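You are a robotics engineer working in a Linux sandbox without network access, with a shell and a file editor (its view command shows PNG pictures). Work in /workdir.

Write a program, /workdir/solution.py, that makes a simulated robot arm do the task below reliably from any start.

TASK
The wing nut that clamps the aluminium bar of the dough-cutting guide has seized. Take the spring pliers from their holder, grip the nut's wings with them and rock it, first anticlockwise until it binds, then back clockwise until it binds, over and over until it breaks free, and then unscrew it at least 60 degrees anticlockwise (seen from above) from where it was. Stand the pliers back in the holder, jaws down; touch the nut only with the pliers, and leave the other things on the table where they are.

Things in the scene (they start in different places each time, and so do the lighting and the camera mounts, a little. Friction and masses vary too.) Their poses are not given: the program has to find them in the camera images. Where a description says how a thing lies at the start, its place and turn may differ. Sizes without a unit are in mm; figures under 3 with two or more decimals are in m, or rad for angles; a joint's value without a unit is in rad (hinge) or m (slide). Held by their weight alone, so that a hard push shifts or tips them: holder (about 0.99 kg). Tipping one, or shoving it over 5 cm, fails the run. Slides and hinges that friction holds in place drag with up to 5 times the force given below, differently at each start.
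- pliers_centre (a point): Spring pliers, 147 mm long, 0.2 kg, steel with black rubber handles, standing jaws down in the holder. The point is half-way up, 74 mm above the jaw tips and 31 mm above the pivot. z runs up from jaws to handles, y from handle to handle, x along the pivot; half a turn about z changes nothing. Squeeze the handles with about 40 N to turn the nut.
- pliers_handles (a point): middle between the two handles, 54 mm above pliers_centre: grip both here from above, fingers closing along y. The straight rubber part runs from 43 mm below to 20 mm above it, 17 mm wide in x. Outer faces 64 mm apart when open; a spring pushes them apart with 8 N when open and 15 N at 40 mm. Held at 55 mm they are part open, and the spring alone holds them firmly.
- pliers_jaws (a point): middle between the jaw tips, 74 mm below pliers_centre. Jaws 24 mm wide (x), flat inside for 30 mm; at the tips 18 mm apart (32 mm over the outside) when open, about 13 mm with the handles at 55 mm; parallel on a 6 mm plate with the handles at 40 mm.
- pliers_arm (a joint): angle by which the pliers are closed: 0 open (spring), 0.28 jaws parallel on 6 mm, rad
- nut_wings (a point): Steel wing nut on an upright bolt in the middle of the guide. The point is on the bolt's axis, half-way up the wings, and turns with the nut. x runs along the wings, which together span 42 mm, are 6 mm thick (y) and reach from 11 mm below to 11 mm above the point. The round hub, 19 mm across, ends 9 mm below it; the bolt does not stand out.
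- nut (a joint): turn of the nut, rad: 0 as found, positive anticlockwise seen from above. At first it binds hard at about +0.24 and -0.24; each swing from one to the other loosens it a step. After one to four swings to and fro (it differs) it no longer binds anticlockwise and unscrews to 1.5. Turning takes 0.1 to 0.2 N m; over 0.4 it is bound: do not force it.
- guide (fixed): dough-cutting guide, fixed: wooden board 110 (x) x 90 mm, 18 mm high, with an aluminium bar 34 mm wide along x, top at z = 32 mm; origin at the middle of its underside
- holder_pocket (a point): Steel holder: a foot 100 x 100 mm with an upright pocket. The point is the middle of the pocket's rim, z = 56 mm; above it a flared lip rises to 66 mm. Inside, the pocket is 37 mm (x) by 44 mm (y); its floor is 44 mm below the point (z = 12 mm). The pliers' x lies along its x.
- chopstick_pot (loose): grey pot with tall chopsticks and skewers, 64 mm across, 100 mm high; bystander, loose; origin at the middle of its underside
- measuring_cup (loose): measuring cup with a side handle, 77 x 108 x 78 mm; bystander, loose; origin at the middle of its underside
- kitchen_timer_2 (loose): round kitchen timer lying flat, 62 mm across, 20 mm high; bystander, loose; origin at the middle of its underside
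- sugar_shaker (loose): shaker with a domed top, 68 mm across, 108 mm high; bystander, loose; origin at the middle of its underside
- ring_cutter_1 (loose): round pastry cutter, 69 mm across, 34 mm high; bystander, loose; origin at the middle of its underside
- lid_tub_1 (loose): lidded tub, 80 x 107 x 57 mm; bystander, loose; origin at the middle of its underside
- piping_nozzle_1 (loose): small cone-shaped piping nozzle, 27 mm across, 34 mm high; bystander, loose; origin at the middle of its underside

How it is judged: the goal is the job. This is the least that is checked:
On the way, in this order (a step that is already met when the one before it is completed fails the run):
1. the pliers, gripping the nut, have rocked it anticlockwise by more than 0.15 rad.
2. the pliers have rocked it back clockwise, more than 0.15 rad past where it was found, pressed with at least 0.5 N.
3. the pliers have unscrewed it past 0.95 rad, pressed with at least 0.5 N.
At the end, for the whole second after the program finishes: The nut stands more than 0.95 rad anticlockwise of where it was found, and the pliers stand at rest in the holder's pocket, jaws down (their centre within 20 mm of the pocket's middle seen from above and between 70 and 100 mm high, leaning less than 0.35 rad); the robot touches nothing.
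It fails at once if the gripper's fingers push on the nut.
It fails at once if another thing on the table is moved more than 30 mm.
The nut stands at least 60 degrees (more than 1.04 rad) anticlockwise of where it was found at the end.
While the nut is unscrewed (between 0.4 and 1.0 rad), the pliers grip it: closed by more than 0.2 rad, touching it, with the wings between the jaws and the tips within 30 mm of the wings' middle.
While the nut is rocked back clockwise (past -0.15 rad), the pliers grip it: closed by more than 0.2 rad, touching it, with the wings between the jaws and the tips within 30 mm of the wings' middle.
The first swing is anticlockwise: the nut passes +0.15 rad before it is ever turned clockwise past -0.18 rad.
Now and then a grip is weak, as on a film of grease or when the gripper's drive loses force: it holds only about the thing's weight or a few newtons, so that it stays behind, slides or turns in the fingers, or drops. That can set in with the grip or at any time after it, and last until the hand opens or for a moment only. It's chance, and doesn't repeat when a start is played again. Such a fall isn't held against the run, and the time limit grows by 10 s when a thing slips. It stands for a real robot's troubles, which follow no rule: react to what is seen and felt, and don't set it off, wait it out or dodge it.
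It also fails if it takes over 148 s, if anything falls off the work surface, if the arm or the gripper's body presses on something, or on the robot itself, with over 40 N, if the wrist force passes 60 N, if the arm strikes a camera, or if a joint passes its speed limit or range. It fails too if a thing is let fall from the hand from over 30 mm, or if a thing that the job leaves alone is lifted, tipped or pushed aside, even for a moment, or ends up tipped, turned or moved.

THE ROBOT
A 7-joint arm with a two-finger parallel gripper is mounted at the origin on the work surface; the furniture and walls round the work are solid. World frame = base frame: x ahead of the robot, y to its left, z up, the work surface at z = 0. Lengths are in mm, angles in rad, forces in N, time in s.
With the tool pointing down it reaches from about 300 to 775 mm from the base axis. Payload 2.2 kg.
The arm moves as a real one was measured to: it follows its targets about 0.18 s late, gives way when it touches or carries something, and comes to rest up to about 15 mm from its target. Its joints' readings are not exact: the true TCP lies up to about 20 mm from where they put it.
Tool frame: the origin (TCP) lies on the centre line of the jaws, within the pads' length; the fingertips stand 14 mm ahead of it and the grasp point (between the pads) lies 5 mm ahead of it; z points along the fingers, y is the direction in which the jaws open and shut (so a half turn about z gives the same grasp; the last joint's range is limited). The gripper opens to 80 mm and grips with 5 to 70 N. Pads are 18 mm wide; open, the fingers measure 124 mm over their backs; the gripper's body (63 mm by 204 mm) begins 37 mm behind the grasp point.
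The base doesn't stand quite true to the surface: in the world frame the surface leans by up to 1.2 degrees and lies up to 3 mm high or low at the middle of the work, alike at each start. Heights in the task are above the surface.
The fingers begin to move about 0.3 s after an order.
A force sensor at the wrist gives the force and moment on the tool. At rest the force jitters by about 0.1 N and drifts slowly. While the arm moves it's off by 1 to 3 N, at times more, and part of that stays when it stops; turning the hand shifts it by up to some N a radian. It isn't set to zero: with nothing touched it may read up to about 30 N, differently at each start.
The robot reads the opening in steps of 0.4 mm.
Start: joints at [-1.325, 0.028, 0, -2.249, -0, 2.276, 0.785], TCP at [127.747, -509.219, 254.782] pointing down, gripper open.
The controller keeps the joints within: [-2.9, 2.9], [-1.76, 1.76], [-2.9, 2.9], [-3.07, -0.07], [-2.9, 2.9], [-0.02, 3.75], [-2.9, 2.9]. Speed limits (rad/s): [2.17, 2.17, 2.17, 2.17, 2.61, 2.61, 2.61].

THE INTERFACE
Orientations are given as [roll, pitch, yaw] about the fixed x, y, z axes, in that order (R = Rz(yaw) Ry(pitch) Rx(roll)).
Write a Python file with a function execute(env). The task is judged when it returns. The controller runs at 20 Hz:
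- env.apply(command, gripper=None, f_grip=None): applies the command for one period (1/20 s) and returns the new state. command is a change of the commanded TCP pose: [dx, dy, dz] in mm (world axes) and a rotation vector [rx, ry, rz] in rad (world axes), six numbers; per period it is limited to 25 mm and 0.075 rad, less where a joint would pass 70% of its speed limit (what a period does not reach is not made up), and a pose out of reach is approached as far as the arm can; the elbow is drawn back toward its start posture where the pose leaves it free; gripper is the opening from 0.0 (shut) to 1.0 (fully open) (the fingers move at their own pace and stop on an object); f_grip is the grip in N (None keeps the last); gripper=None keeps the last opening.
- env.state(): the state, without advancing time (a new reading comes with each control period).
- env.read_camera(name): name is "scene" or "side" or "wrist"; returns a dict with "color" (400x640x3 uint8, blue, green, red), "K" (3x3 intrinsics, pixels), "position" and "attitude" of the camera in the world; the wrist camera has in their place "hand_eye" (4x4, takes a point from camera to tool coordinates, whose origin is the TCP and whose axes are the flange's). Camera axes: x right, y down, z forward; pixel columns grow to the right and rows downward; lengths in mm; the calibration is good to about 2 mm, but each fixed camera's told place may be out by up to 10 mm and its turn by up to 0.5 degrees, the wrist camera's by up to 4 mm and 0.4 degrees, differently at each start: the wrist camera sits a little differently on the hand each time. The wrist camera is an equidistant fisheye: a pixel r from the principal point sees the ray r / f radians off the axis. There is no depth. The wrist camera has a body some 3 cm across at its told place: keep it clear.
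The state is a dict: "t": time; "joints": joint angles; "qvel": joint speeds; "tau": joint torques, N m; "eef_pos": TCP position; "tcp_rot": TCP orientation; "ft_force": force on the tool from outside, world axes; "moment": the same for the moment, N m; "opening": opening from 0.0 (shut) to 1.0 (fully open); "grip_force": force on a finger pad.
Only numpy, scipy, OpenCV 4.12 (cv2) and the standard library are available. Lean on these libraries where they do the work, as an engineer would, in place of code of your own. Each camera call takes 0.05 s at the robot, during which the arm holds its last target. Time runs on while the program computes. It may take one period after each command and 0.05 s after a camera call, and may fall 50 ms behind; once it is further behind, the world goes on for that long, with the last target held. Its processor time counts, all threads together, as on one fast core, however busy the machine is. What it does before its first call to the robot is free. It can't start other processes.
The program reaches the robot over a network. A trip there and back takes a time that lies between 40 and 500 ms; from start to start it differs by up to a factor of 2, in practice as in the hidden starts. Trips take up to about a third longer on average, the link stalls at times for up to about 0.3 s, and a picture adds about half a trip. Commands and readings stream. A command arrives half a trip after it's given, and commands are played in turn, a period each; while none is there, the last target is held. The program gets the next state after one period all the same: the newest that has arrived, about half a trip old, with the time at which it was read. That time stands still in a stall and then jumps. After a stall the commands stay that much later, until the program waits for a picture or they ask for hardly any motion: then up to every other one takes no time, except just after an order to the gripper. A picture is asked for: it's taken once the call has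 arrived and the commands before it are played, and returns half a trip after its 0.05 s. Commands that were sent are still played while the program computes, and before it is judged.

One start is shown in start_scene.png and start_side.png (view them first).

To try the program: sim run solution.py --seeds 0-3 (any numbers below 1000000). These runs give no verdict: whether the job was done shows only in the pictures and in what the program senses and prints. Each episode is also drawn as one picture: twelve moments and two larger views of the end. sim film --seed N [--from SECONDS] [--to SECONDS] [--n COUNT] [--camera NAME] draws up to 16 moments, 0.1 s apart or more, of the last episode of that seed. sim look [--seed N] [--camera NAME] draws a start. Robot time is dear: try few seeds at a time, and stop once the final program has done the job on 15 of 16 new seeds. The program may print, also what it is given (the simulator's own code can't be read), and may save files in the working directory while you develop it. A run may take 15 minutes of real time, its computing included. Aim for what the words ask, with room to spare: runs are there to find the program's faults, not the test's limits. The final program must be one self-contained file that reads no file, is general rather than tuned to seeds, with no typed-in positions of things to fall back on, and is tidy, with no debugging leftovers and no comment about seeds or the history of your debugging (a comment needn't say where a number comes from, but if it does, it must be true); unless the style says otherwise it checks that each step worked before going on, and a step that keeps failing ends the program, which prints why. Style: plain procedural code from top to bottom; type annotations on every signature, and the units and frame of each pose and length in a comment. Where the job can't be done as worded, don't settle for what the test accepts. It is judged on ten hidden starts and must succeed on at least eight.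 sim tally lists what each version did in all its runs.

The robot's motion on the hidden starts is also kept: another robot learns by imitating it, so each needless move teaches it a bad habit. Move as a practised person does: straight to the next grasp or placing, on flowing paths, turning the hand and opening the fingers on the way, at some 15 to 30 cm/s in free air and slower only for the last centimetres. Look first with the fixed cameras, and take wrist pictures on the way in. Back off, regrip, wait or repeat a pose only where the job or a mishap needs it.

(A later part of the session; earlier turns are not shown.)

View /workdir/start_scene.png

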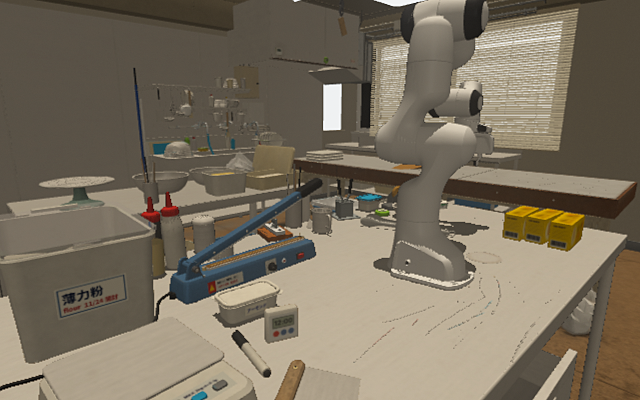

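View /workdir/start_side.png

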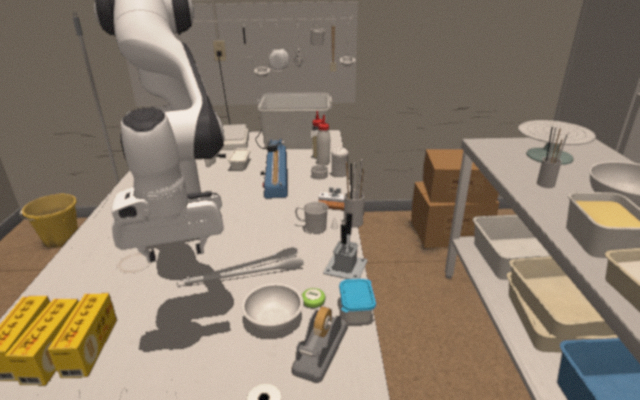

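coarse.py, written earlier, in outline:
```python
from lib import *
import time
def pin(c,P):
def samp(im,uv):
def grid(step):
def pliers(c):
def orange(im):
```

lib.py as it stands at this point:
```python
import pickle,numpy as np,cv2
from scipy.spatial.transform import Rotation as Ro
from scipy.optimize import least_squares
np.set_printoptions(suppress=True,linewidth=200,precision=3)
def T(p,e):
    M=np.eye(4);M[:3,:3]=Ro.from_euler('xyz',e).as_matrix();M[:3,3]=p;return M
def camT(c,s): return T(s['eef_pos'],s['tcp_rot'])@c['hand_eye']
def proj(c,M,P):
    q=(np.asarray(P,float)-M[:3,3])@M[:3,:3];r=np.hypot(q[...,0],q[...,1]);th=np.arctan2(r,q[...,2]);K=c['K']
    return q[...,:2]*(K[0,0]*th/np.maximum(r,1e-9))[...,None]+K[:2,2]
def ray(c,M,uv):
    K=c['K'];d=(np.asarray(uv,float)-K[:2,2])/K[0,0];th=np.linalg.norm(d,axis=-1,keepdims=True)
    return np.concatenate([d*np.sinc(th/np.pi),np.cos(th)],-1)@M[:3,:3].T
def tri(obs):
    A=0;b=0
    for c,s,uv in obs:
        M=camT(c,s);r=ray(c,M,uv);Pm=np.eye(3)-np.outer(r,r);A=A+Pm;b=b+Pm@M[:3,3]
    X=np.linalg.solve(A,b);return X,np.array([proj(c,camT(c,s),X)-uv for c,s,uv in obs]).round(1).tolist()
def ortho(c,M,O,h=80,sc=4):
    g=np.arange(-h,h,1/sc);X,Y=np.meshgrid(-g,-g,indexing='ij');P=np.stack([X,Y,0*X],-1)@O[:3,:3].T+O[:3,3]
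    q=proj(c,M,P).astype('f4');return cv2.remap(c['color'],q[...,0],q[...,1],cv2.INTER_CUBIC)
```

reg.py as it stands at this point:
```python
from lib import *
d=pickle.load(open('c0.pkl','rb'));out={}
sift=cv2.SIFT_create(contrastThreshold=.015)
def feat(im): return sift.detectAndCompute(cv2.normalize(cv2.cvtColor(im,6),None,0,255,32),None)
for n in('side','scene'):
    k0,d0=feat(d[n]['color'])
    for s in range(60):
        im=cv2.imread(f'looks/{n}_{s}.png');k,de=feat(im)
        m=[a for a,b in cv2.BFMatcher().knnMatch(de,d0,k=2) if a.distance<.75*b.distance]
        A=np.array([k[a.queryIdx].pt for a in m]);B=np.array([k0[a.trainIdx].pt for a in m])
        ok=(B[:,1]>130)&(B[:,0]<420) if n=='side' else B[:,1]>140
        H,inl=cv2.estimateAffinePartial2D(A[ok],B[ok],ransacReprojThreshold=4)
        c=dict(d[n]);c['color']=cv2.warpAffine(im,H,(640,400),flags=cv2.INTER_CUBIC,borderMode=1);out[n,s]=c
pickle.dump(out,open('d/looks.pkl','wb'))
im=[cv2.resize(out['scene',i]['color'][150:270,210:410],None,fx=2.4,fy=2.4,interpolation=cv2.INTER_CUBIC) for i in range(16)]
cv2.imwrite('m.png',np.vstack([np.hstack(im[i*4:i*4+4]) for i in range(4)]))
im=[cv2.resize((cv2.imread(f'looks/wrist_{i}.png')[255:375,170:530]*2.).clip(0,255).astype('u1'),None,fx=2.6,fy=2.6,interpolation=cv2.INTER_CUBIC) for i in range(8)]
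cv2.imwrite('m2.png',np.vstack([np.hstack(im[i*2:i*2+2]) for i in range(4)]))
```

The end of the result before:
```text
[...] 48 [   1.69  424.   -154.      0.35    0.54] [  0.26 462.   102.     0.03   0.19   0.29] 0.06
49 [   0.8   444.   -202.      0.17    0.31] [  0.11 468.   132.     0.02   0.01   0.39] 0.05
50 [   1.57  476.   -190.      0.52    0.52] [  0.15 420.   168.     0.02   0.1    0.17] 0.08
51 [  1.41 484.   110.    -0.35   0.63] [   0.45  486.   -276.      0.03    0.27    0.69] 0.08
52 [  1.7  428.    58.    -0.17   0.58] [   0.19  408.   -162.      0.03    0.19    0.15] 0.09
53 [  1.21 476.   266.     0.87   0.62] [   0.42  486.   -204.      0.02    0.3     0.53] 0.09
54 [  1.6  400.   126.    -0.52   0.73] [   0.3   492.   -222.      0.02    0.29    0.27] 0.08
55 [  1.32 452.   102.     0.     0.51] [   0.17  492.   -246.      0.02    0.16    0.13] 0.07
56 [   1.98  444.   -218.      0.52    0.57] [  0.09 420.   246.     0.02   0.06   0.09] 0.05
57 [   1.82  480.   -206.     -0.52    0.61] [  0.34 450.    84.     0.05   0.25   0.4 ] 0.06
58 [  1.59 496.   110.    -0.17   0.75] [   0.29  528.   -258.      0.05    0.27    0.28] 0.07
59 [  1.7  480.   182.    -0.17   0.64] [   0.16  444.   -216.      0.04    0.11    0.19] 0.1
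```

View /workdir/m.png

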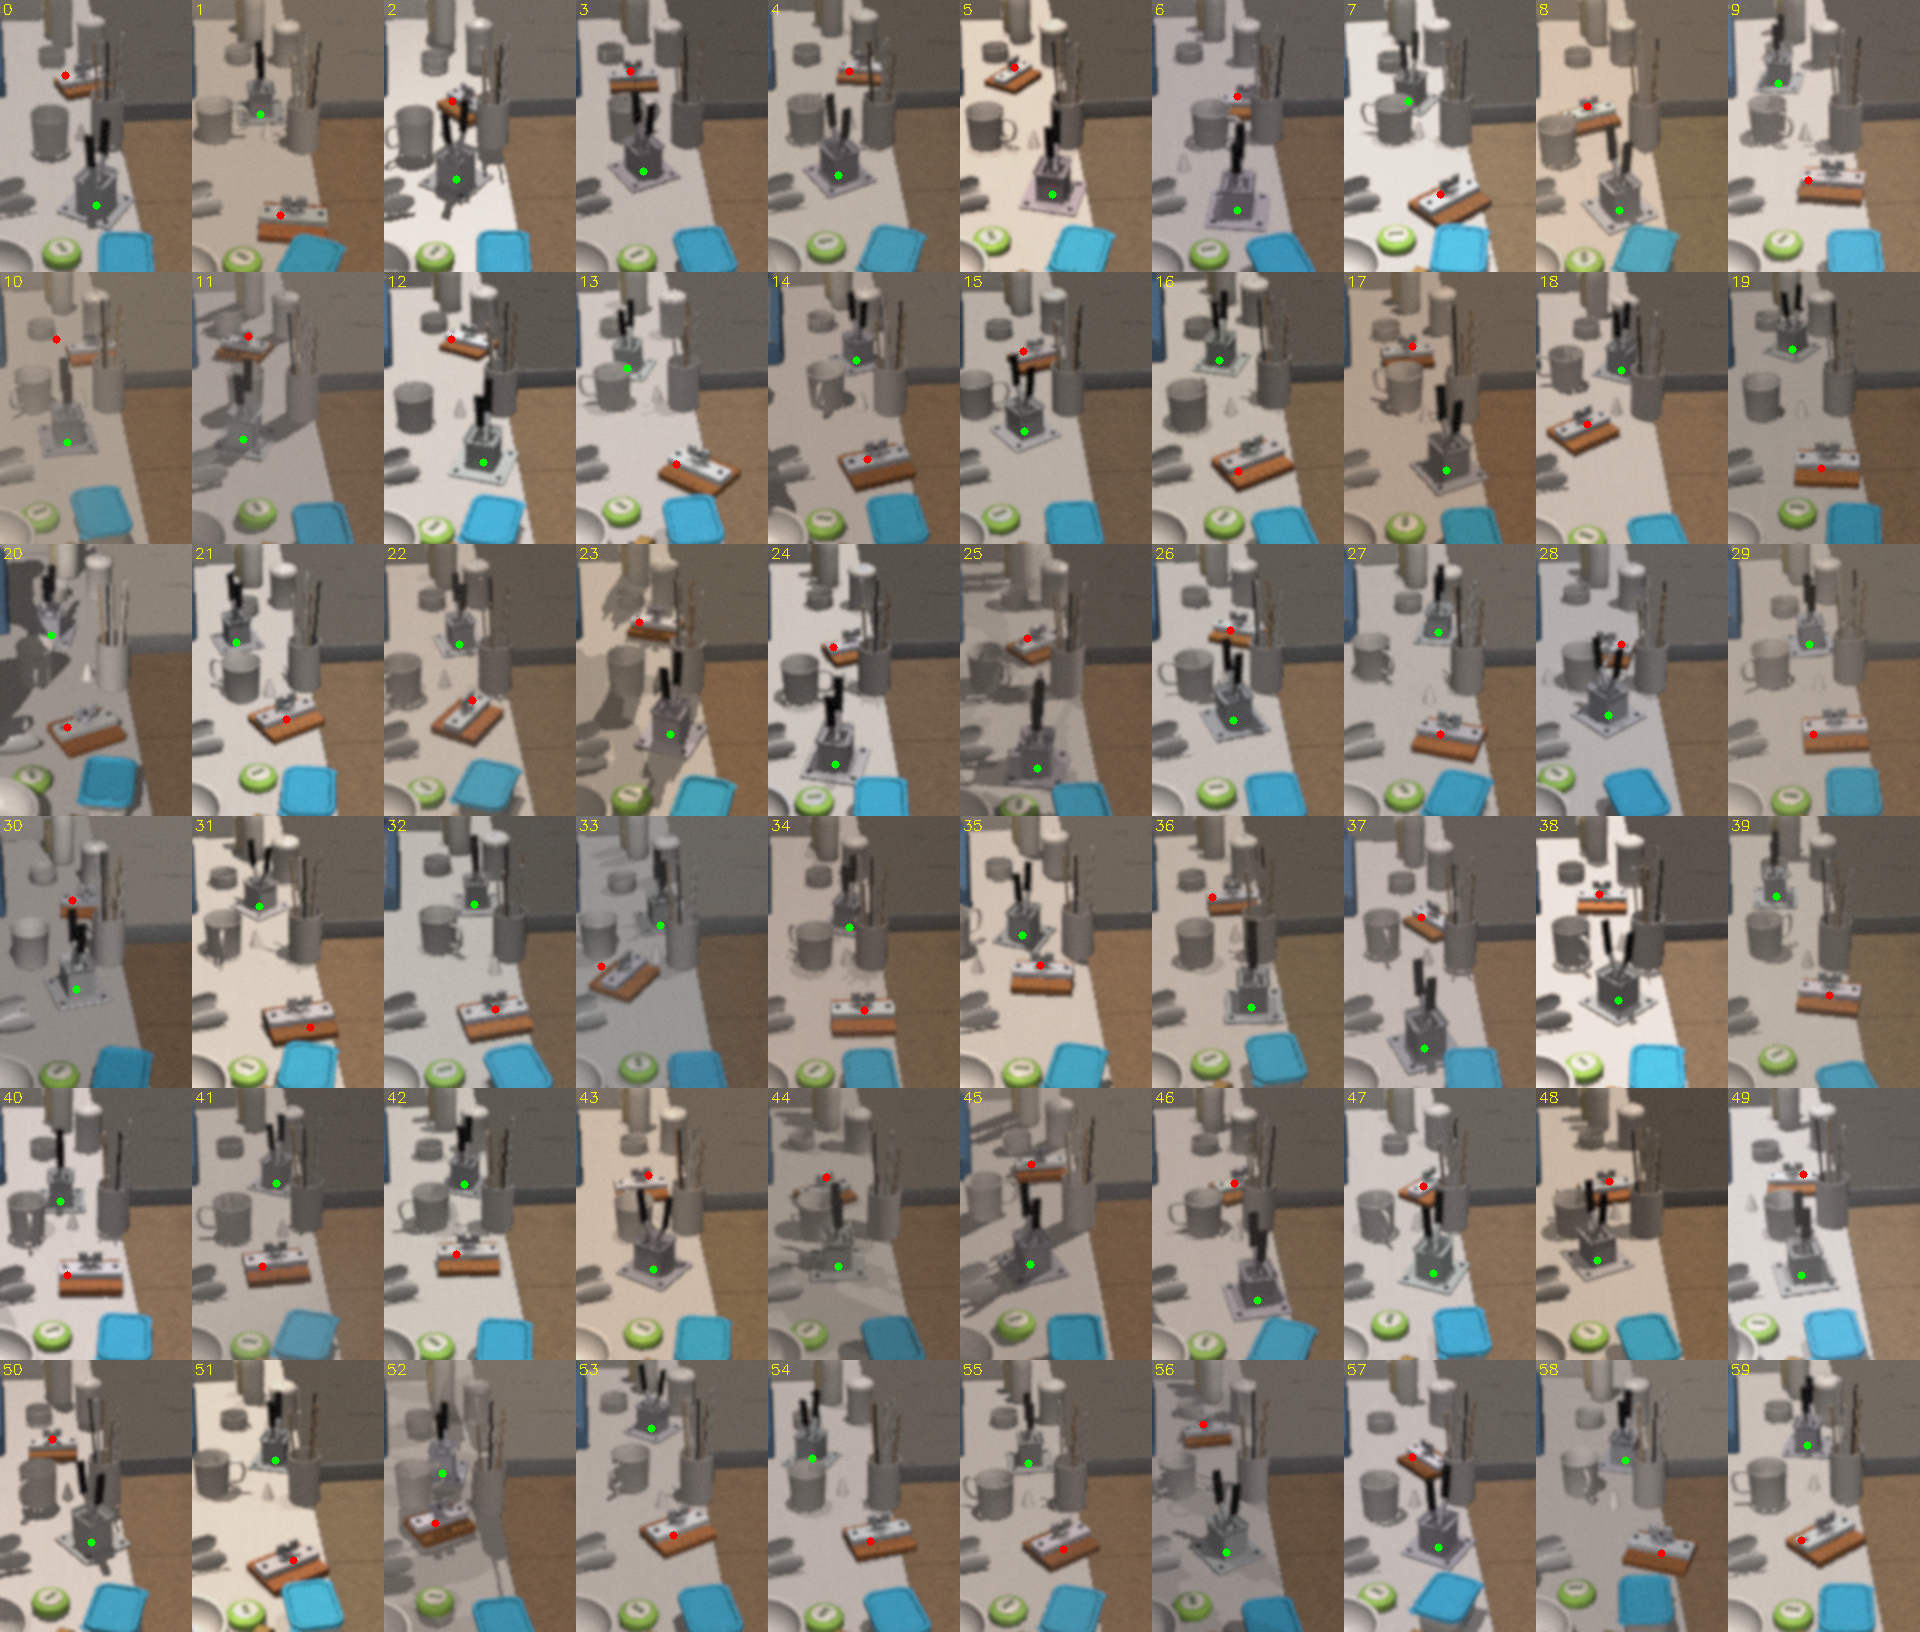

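```bash
cd /workdir; cat > pot.py <<'E'
from coarse import *
def pot(c,avoid):
    L=cv2.GaussianBlur(np.log(c['color'].astype('f4')+8),(0,0),.8)
    gx=np.linalg.norm(cv2.Sobel(L,-1,1,0),axis=2);gy=np.linalg.norm(cv2.Sobel(L,-1,0,1),axis=2)
    gx=np.minimum(gx,.8);gy=np.minimum(gy,.8)
    G=grid(5.).reshape(-1,3);G=G[np.linalg.norm(G[:,:2]-avoid,axis=1)>70]
    def m(im,pts): return samp(im,pin(c,G[:,None]+np.array(pts,float))).mean(1)
    zs=(15,40,65,90)
    l=m(gx,[(-32,0,z) for z in zs]);r=m(gx,[(32,0,z) for z in zs]);b=m(gy,[(-16,-27,0),(0,-32,0),(16,-27,0)])
    ins=m(gx+gy,[(x,-28,z) for x in(-14,0,14) for z in (20,50,80)])
    st=m(gx-gy,[(x,0,z) for x in(-24,-12,0,12,24) for z in (130,160,190)])
    sc=l+r+b*.6-1.5*ins+2*st;i=sc.argmax();far=np.hypot(*((G-G[i])[:,:2]/[1,2]).T)>45
    return np.r_[sc[i],G[i,:2],sc[far].max()]
if __name__=='__main__':
    o=pickle.load(open('d/looks.pkl','rb'));ims=[]
    for s in range(60):
        c=o['side',s];p=pliers(c);t=time.time();k=pot(c,p[1:3]);t=time.time()-t;g=guide([c,o['scene',s]])
        R=Ro.from_euler('z',p[3]).as_matrix()[:2,:2];d=(k[1:3]-p[1:3])@R
        body=np.linalg.norm(np.maximum(abs(d)-[32,102],0));cam=np.linalg.norm(d-[69,-10])-15
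        print(s,k.round(2),round(t,2),'holder clr body %.0f cam %.0f'%(body,cam),'guide dist %.0f'%np.linalg.norm(g[1:3]-k[1:3]))
        im=cv2.resize(c['color'][140:310,280:400],None,fx=1.6,fy=1.6)
        u=(pin(c,np.r_[k[1:3],0])-[280,140])*1.6;cv2.circle(im,(int(u[0]),int(u[1])),4,(0,0,255),-1)
        cv2.putText(im,str(s),(2,14),0,.5,(0,255,255));ims.append(im)
    cv2.imwrite('m.png',np.vstack([np.hstack(ims[i*10:i*10+10]) for i in range(6)]))
E
python3 pot.py
```

```text
0 [   1.74  505.   -405.      1.69] 0.05 holder clr body 64 cam 93 guide dist 594
1 [  1.96 525.   -65.     1.64] 0.04 holder clr body 48 cam 94 guide dist 255
2 [  2.28 520.   -50.     2.  ] 0.04 holder clr body 45 cam 167 guide dist 135
3 [  2.31 525.   -50.     1.76] 0.04 holder clr body 87 cam 77 guide dist 278
4 [  2.02 525.   -40.     1.85] 0.04 holder clr body 105 cam 87 guide dist 247
5 [  1.64 465.    35.     1.62] 0.04 holder clr body 155 cam 278 guide dist 197
6 [  2.33 535.   -35.     1.72] 0.04 holder clr body 142 cam 242 guide dist 129
7 [  2.32 525.   -40.     1.73] 0.04 holder clr body 113 cam 95 guide dist 223
8 [  2.08 520.   -50.     1.78] 0.04 holder clr body 132 cam 191 guide dist 144
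9 [  2.53 535.   -65.     1.81] 0.04 holder clr body 189 cam 232 guide dist 170
10 [  1.91 520.   -15.     1.88] 0.04 holder clr body 62 cam 131 guide dist 258
11 [  2.01 520.   -60.     1.5 ] 0.04 holder clr body 48 cam 107 guide dist 318
12 [  1.87 535.   -40.     1.69] 0.04 holder clr body 78 cam 192 guide dist 279
13 [  2.15 520.   -10.     1.94] 0.04 holder clr body 115 cam 104 guide dist 244
14 [  2.36 545.   -35.     1.74] 0.05 holder clr body 102 cam 201 guide dist 213
15 [  2.2  450.   250.     2.15] 0.05 holder clr body 263 cam 326 guide dist 82
16 [  2.04 550.   -15.     1.72] 0.05 holder clr body 129 cam 141 guide dist 270
17 [  1.63 535.   -55.     1.55] 0.05 holder clr body 90 cam 156 guide dist 259
18 [  2.3 525.  -45.    1.7] 0.05 holder clr body 84 cam 106 guide dist 142
19 [  2.04 525.   -35.     1.59] 0.04 holder clr body 197 cam 192 guide dist 235
20 [  2.03 300.    90.     1.87] 0.04 holder clr body 70 cam 173 guide dist 339
21 [  2.   530.   -40.     1.71] 0.04 holder clr body 108 cam 164 guide dist 171
22 [  1.93 520.   -65.     1.86] 0.04 holder clr body 83 cam 167 guide dist 91
23 [  1.51 500.   295.     1.44] 0.04 holder clr body 405 cam 538 guide dist 133
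24 [  2.32 515.   -50.     1.68] 0.05 holder clr body 157 cam 263 guide dist 131
25 [  2.29 515.   -60.     1.62] 0.04 holder clr body 153 cam 253 guide dist 169
26 [  2.42 530.   -50.     1.62] 0.04 holder clr body 75 cam 91 guide dist 190
27 [  2.1  545.   -45.     1.86] 0.04 holder clr body 103 cam 173 guide dist 211
28 [  1.99 530.   -60.     1.75] 0.05 holder clr body 94 cam 48 guide dist 133
29 [  1.69 550.   -10.     1.65] 0.04 holder clr body 33 cam 107 guide dist 252
30 [  1.94 520.   -45.     1.86] 0.04 holder clr body 55 cam 100 guide dist 198
31 [  2.16 530.   -40.     1.9 ] 0.04 holder clr body 110 cam 224 guide dist 267
32 [  2.02 550.   -50.     1.96] 0.04 holder clr body 115 cam 192 guide dist 213
33 [  1.98 510.   -65.     1.49] 0.04 holder clr body 37 cam 121 guide dist 158
34 [  2.14 510.   -60.     1.41] 0.04 holder clr body 43 cam 82 guide dist 200
35 [  1.77 540.   -15.     1.69] 0.04 holder clr body 83 cam 35 guide dist 131
36 [  1.77 450.   240.     1.57] 0.04 holder clr body 356 cam 465 guide dist 85
37 [  2.15 530.   -75.     1.8 ] 0.04 holder clr body 168 cam 222 guide dist 154
38 [  2.57 525.   -60.     1.53] 0.05 holder clr body 104 cam 82 guide dist 248
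39 [  2.3  510.   -75.     1.72] 0.04 holder clr body 195 cam 262 guide dist 142
40 [  2.21 525.   -55.     1.63] 0.04 holder clr body 62 cam 91 guide dist 202
41 [  2.09 535.   -25.     1.71] 0.04 holder clr body 89 cam 101 guide dist 209
42 [  2.51 530.   -40.     1.69] 0.05 holder clr body 84 cam 122 guide dist 159
43 [  1.99 520.   -30.     1.63] 0.05 holder clr body 131 cam 96 guide dist 166
44 [  2.08 535.   -55.     1.4 ] 0.04 holder clr body 65 cam 117 guide dist 203
45 [  2.38 545.   -30.     1.67] 0.04 holder clr body 115 cam 116 guide dist 226
46 [  1.48 310.   -25.     1.44] 0.04 holder clr body 206 cam 340 guide dist 205
47 [  1.84 520.   -40.     1.56] 0.04 holder clr body 59 cam 186 guide dist 127
48 [  2.25 520.   -60.     1.55] 0.04 holder clr body 90 cam 69 guide dist 172
49 [  2.02 515.    -5.     1.81] 0.04 holder clr body 107 cam 180 guide dist 145
50 [  1.89 385.   -35.     1.65] 0.05 holder clr body 78 cam 187 guide dist 206
51 [  2.47 525.   -35.     2.01] 0.05 holder clr body 60 cam 99 guide dist 244
52 [  1.99 510.   -55.     1.66] 0.04 holder clr body 68 cam 78 guide dist 148
53 [  2.64 540.   -30.     1.74] 0.04 holder clr body 206 cam 328 guide dist 182
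54 [  2.24 530.   -60.     1.83] 0.04 holder clr body 174 cam 146 guide dist 166
55 [  2.22 520.   -55.     1.48] 0.04 holder clr body 66 cam 132 guide dist 193
56 [  2.31 505.   -15.     2.01] 0.04 holder clr body 130 cam 162 guide dist 274
57 [  1.82 535.   -35.     1.69] 0.04 holder clr body 74 cam 199 guide dist 146
58 [  2.2  525.   -50.     1.76] 0.04 holder clr body 56 cam 128 guide dist 208
59 [  2.1 540.  -40.    1.6] 0.04 holder clr body 125 cam 185 guide dist 200
```

```bash
cd /workdir; cat >> lib.py <<'E'
DH=[(0,333,0),(0,0,-np.pi/2),(0,316,np.pi/2),(82.5,0,np.pi/2),(-82.5,384,-np.pi/2),(0,0,np.pi/2),(88,0,np.pi/2)]
def fk(q):
    M=np.eye(4);Z=[];O=[]
    for (a,d,al),t in zip(DH,q):
        M=M@T([a,0,0],[al,0,0])@T([0,0,d],[0,0,t]);Z.append(M[:3,2]);O.append(M[:3,3])
    return M,np.array(Z),np.array(O)
def jac(q,p):
    M,Z,O=fk(q);return np.vstack([np.cross(Z,p-O).T,Z.T])
E
cat > g.py <<'E'
from lib import *
l,p=pickle.load(open('d/s0.pkl','rb'))
for c,s in p[:3]: print(np.linalg.inv(fk(s['joints'])[0])@T(s['eef_pos'],s['tcp_rot']))
for c,s in p[1:]:
    cp,y,_=[x for x in l if x[2]['t']<s['t']][-1]
    e=np.r_[s['eef_pos']-cp,(Ro.from_euler('xyz',s['tcp_rot'])*Ro.from_euler('xyz',[np.pi,0,y]).inv()).as_rotvec()]
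    J=jac(s['joints'],s['eef_pos']);print(s['joints'],(np.linalg.pinv(J)@e*1000).round(1),s['tau'].round(1))
E
python3 g.py
```

```text
[[  0.707   0.707  -0.     -0.   ]
 [ -0.707   0.707  -0.     -0.   ]
 [ -0.      0.      1.    205.6  ]
 [  0.      0.      0.      1.   ]]
[[  0.707   0.707  -0.     -0.   ]
 [ -0.707   0.707  -0.     -0.   ]
 [ -0.      0.      1.    205.6  ]
 [  0.      0.      0.      1.   ]]
[[  0.707   0.707  -0.     -0.   ]
 [ -0.707   0.707  -0.     -0.   ]
 [  0.      0.      1.    205.6  ]
 [  0.      0.      0.      1.   ]]
[-0.774 -0.12   0.198 -2.22   0.011  2.117  0.725] [  0.5 -19.8   5.4 -29.1 -11.9  23.9  33.6] [  0.8 -24.4  -1.3  23.1   0.9   1.8  -0.5]
[-0.66   0.034  0.163 -2.174  0.01   2.205  0.772] [ -0.8 -13.4   0.8 -20.1  20.    5.  -21.7] [  0.9 -29.4  -0.3  22.4  -0.2   2.4   0.5]
[-0.605  0.142  0.108 -2.199 -0.001  2.331  0.779] [ -2.9   7.5   3.8  12.3  18.7 -14.2 -22.2] [  0.9 -32.4   0.2  19.4  -0.2   2.6   0.5]
[-0.585  0.142  0.093 -2.199 -0.007  2.333 -0.176] [  3.4   7.5   1.7  12.2  10.2 -12.1  25.1] [  0.8 -32.5   0.1  19.3  -0.2   2.6  -0.5]
[-0.579 -0.132  0.045 -2.159 -0.007  2.038  0.236] [  0.3  -2.2   1.1 -12.5 -13.3  20.9 -10.3] [  0.8 -26.1  -0.8  22.9   1.2   1.7   0.5]
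[-0.29  -0.312  0.164 -2.333  0.05   2.022  0.613] [ -0.9  29.7   1.3  25.5 -10.1   2.5  -9.9] [  1.  -20.6  -2.   21.    0.9   1.9   0.5]
[ 0.118 -0.213  0.221 -2.234  0.058  2.025  0.783] [  2.  -16.   -4.3 -20.3   9.1   3.5 -18.4] [  1.2 -21.4  -1.6  23.5   0.2   2.5   0.5]
[ 0.194 -0.001  0.141 -2.269  0.023  2.259  0.797] [ -1.1  10.2  -1.1  12.5  20.7 -12.4 -24. ] [  1.2 -28.3  -0.1  20.4  -0.4   2.6   0.5]
[ 0.241  0.123  0.094 -2.324  0.005  2.436  0.808] [ -4.3  11.7   2.9  12.9  20.6 -11.5 -25.4] [  1.3 -30.8   0.4  18.6  -0.4   2.7   0.5]
[ 0.256  0.123  0.084 -2.324 -0.004  2.437  0.256] [ 2.2 11.8  0.9 12.8 10.7 -9.9 23.4] [  1.3 -30.8   0.3  18.7  -0.3   2.6  -0.6]
```

```bash
cd /workdir; cat > vis.py <<'E'
import itertools
import cv2
import numpy as np
from scipy.ndimage import gaussian_filter1d, map_coordinates
from scipy.optimize import least_squares
from scipy.spatial.transform import Rotation

def pose(position, rotvec=(0, 0, 0)):
    out = np.eye(4)
    out[:3, :3] = Rotation.from_rotvec(rotvec).as_matrix()
    out[:3, 3] = position
    return out
def carry(frame, points):
    return np.asarray(points, float) @ frame[:3, :3].T + frame[:3, 3]
def project(view, points):
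    q = carry(np.linalg.inv(view["pose"]), points)
    if view["fisheye"]:
        r = np.maximum(np.hypot(q[..., 0], q[..., 1]), 1e-9)
        scale = np.arctan2(r, q[..., 2]) / r
    else:
        scale = 1 / np.maximum(q[..., 2], 1.0)
    return q[..., :2] * (view["K"][0, 0] * scale)[..., None] + view["K"][:2, 2]
def sample(image, pixels):
    return map_coordinates(image, [pixels[..., 1], pixels[..., 0]], order=1, mode="nearest")
def flat(view, pixels):
    d = (pixels - view["K"][:2, 2]) / view["K"][0, 0]
    a = np.maximum(np.linalg.norm(d, axis=-1, keepdims=True), 1e-9)
    return d * np.tan(a) / a

def woodness(view):
    im = cv2.GaussianBlur(view["color"].astype(np.float32), (0, 0), 0.8) + 3
    b, g, r = np.moveaxis(im, 2, 0)
    rg, gb = np.log(r / g), np.log(g / b)
    pale = (g > np.percentile(g[::4, ::4], 80)) & (np.abs(rg) < 0.25) & (np.abs(gb) < 0.3)
    wr, wb = np.median(rg[pale]), np.median(gb[pale])
    return rg - wr, gb - wb, r - g * np.exp(wr)

def search_guide(view, near, half=150):
    rg, gb, _ = woodness(view)
    wood = np.clip((rg - 0.27) / 0.12, 0, 1) * (gb > 0.25 * rg) * (gb < 1.7 * rg)
    g = np.arange(-half - 70, half + 71, 2.5)
    x, y = np.meshgrid(g + near[0], g + near[1], indexing="ij")
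    top = sample(wood, project(view, np.stack([x, y, np.full_like(x, near[2] + 18)], -1))).astype(np.float32)
    u, v = np.meshgrid(np.arange(-80, 81, 2.5), np.arange(-80, 81, 2.5), indexing="ij")
    best = (-1, None)
    for yaw in np.arange(-np.pi / 2, np.pi / 2, np.pi / 24):
        a, b = np.abs(u * np.cos(yaw) + v * np.sin(yaw)), np.abs(v * np.cos(yaw) - u * np.sin(yaw))
        strips = (a < 55) & (b < 45) & (b > 17)
        rest = (a < 65) & (b < 57) & ~strips
        score = cv2.filter2D(top, -1, (strips / strips.sum() - rest / rest.sum()).astype(np.float32))
        i = np.unravel_index(score.argmax(), score.shape)
        if score[i] > best[0]:
            best = (score[i], pose([x[i], y[i], near[2]], [0, 0, yaw]))
    return best

def guide_edges(view, guess):
    eye = carry(np.linalg.inv(guess), view["pose"][:3, 3])
    pts, out = [], []
    for s in (1, -1):
        for x in np.arange(-48, 49, 4.):
            pts.append([x, 45 * s, 0 if eye[1] * s > 45 else 18]); out.append([0, s, 0])
            pts.append([x, 17 * s, 18 if eye[1] * s > 17 else 32]); out.append([0, -s, 0])
        for y in np.r_[-40:-23:2., 24:41:2.]:
            pts.append([55 * s, y, 0 if eye[0] * s > 55 else 18]); out.append([s, 0, 0])
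    return np.array(pts, float), np.array(out, float)

def fit_guide(view, guess, tilt_sigma=0.02, dbg=None):
    rg, gb, red = woodness(view)
    found = guess
    x = np.zeros(6)
    for reach in (9, 4, 2.5):
        pts, out = guide_edges(view, found)
        px = project(view, carry(found, pts))
        along = project(view, carry(found, pts + np.cross(out, [0, 0, 1]))) - px
        normal = along[:, ::-1] * [1, -1]
        normal *= np.sign(np.sum(normal * (project(view, carry(found, pts + out)) - px), 1))[:, None]
        along /= np.linalg.norm(along, axis=1)[:, None]; normal /= np.linalg.norm(normal, axis=1)[:, None]
        steps = np.arange(-reach - 2, reach + 2.01, 0.25)
        grid = px[:, None, None] + steps[:, None, None] * normal[:, None, None] + np.array([-1., 0, 1])[:, None] * along[:, None, None]
        drop = -gaussian_filter1d(sample(red, grid).mean(2), 2.5, axis=1, order=1)
        chroma = sample(rg, grid).mean(2)
        k = 8 + drop[:, 8:-8].argmax(1)
        rows = np.arange(len(k))
        good = (chroma[rows, k - 8] > 0.3) & (chroma[rows, k - 8] - chroma[rows, k + 8] > 0.12) & (k > 8) & (k < len(steps) - 9)
        if good.sum() < 40: return None
        seen = (px + steps[k, None] * normal)[good]
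        def misfit(x):
            r = np.sum((project(view, carry(guess @ pose(x[:3], x[3:]), pts[good])) - seen) * normal[good], 1)
            return np.r_[r, x[3:5] / tilt_sigma]
        fit = least_squares(misfit, x, loss="soft_l1", f_scale=0.5, x_scale=[1, 1, 2, .02, .02, .01], max_nfev=12, ftol=1e-3)
        x = fit.x
        found = guess @ pose(x[:3], x[3:])
    if dbg is not None: dbg.update(seen=seen, n=good.sum(), N=len(good), rms=np.median(np.abs(fit.fun)), sd=np.sqrt(np.diag(np.linalg.inv(fit.jac.T@fit.jac)))*.4)
    return found
E
cat >> lib.py <<'E'
def mkview(c,s): return dict(color=c['color'],K=c['K'],pose=camT(c,s),fisheye=True)
def p6(M): return np.r_[M[:3,3].round(1),Ro.from_matrix(M[:3,:3]).as_euler('zyx')[::-1].round(3)]
E
cat > g.py <<'E'
from lib import *
from vis import *
import time
l,p=pickle.load(open('d/s0.pkl','rb'));ims=[]
for i in (5,6,7,8,9,10):
    v=mkview(*p[i]);t=time.time();sc,g=search_guide(v,[450,186,0]);t1=time.time();d={};f=fit_guide(v,g,dbg=d)
    print(i,sc,p6(g),p6(f),d['n'],d['N'],d['rms'],d['sd'],t1-t,time.time()-t1)
    c=project(v,f[:3,3]).astype(int)-80;c=np.maximum(c,0);im=cv2.resize(v['color'][c[1]:c[1]+160,c[0]:c[0]+160],None,fx=4,fy=4,interpolation=2)
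    for u in d['seen']: cv2.circle(im,tuple(((u-c+.5)*4).astype(int)),2,(0,255,0),-1)
    for z,col in((52,(0,0,255)),(63,(255,0,0))):
      for x in(-21,0,21): cv2.circle(im,tuple(((project(v,carry(f,[x,0,z]))-c+.5)*4).astype(int)),2,col,-1)
    ims.append(im)
cv2.imwrite('m.png',np.vstack([np.hstack(ims[:3]),np.hstack(ims[3:])]))
E
OMP_NUM_THREADS=1 python3 g.py
```

View /workdir/m.png

```text
5 0.31747395 [492.5   168.5     0.     -0.      0.      0.262] [490.6   188.8   -18.     -0.038  -0.017   0.32 ] 81 136 0.2267303308711209 [0.499 1.413 1.38  0.007 0.007 0.008] 0.05573892593383789 0.03220701217651367
6 0.59594667 [497.5   181.      0.     -0.      0.      0.393] [497.7   186.3    -7.1    -0.028  -0.026   0.325] 119 136 0.29192757531804375 [0.227 0.488 0.852 0.006 0.008 0.004] 0.04767894744873047 0.022806406021118164
7 0.751165 [502.5   186.      0.     -0.      0.      0.393] [502.9   186.6    -1.2    -0.003  -0.006   0.326] 132 136 0.247272028481628 [0.146 0.131 0.55  0.006 0.009 0.002] 0.048142194747924805 0.02214646339416504
8 0.7503162 [502.5   186.      0.     -0.      0.      0.393] [502.6   185.5    -0.9    -0.013  -0.026   0.328] 136 136 0.22357132605544688 [0.146 0.11  0.403 0.005 0.009 0.002] 0.05025839805603027 0.021252155303955078
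9 0.7506596 [500.    186.      0.     -0.      0.      0.393] [501.5   186.3    -0.7    -0.015  -0.026   0.331] 131 136 0.20604822149897148 [0.099 0.076 0.254 0.003 0.006 0.001] 0.05213427543640137 0.022443294525146484
10 0.74656075 [502.5   186.      0.     -0.      0.      0.393] [502.4   185.5    -1.     -0.008  -0.014   0.332] 134 136 0.01802346907686555 [0.086 0.083 0.223 0.004 0.006 0.001] 0.04886817932128906 0.026535511016845703
```

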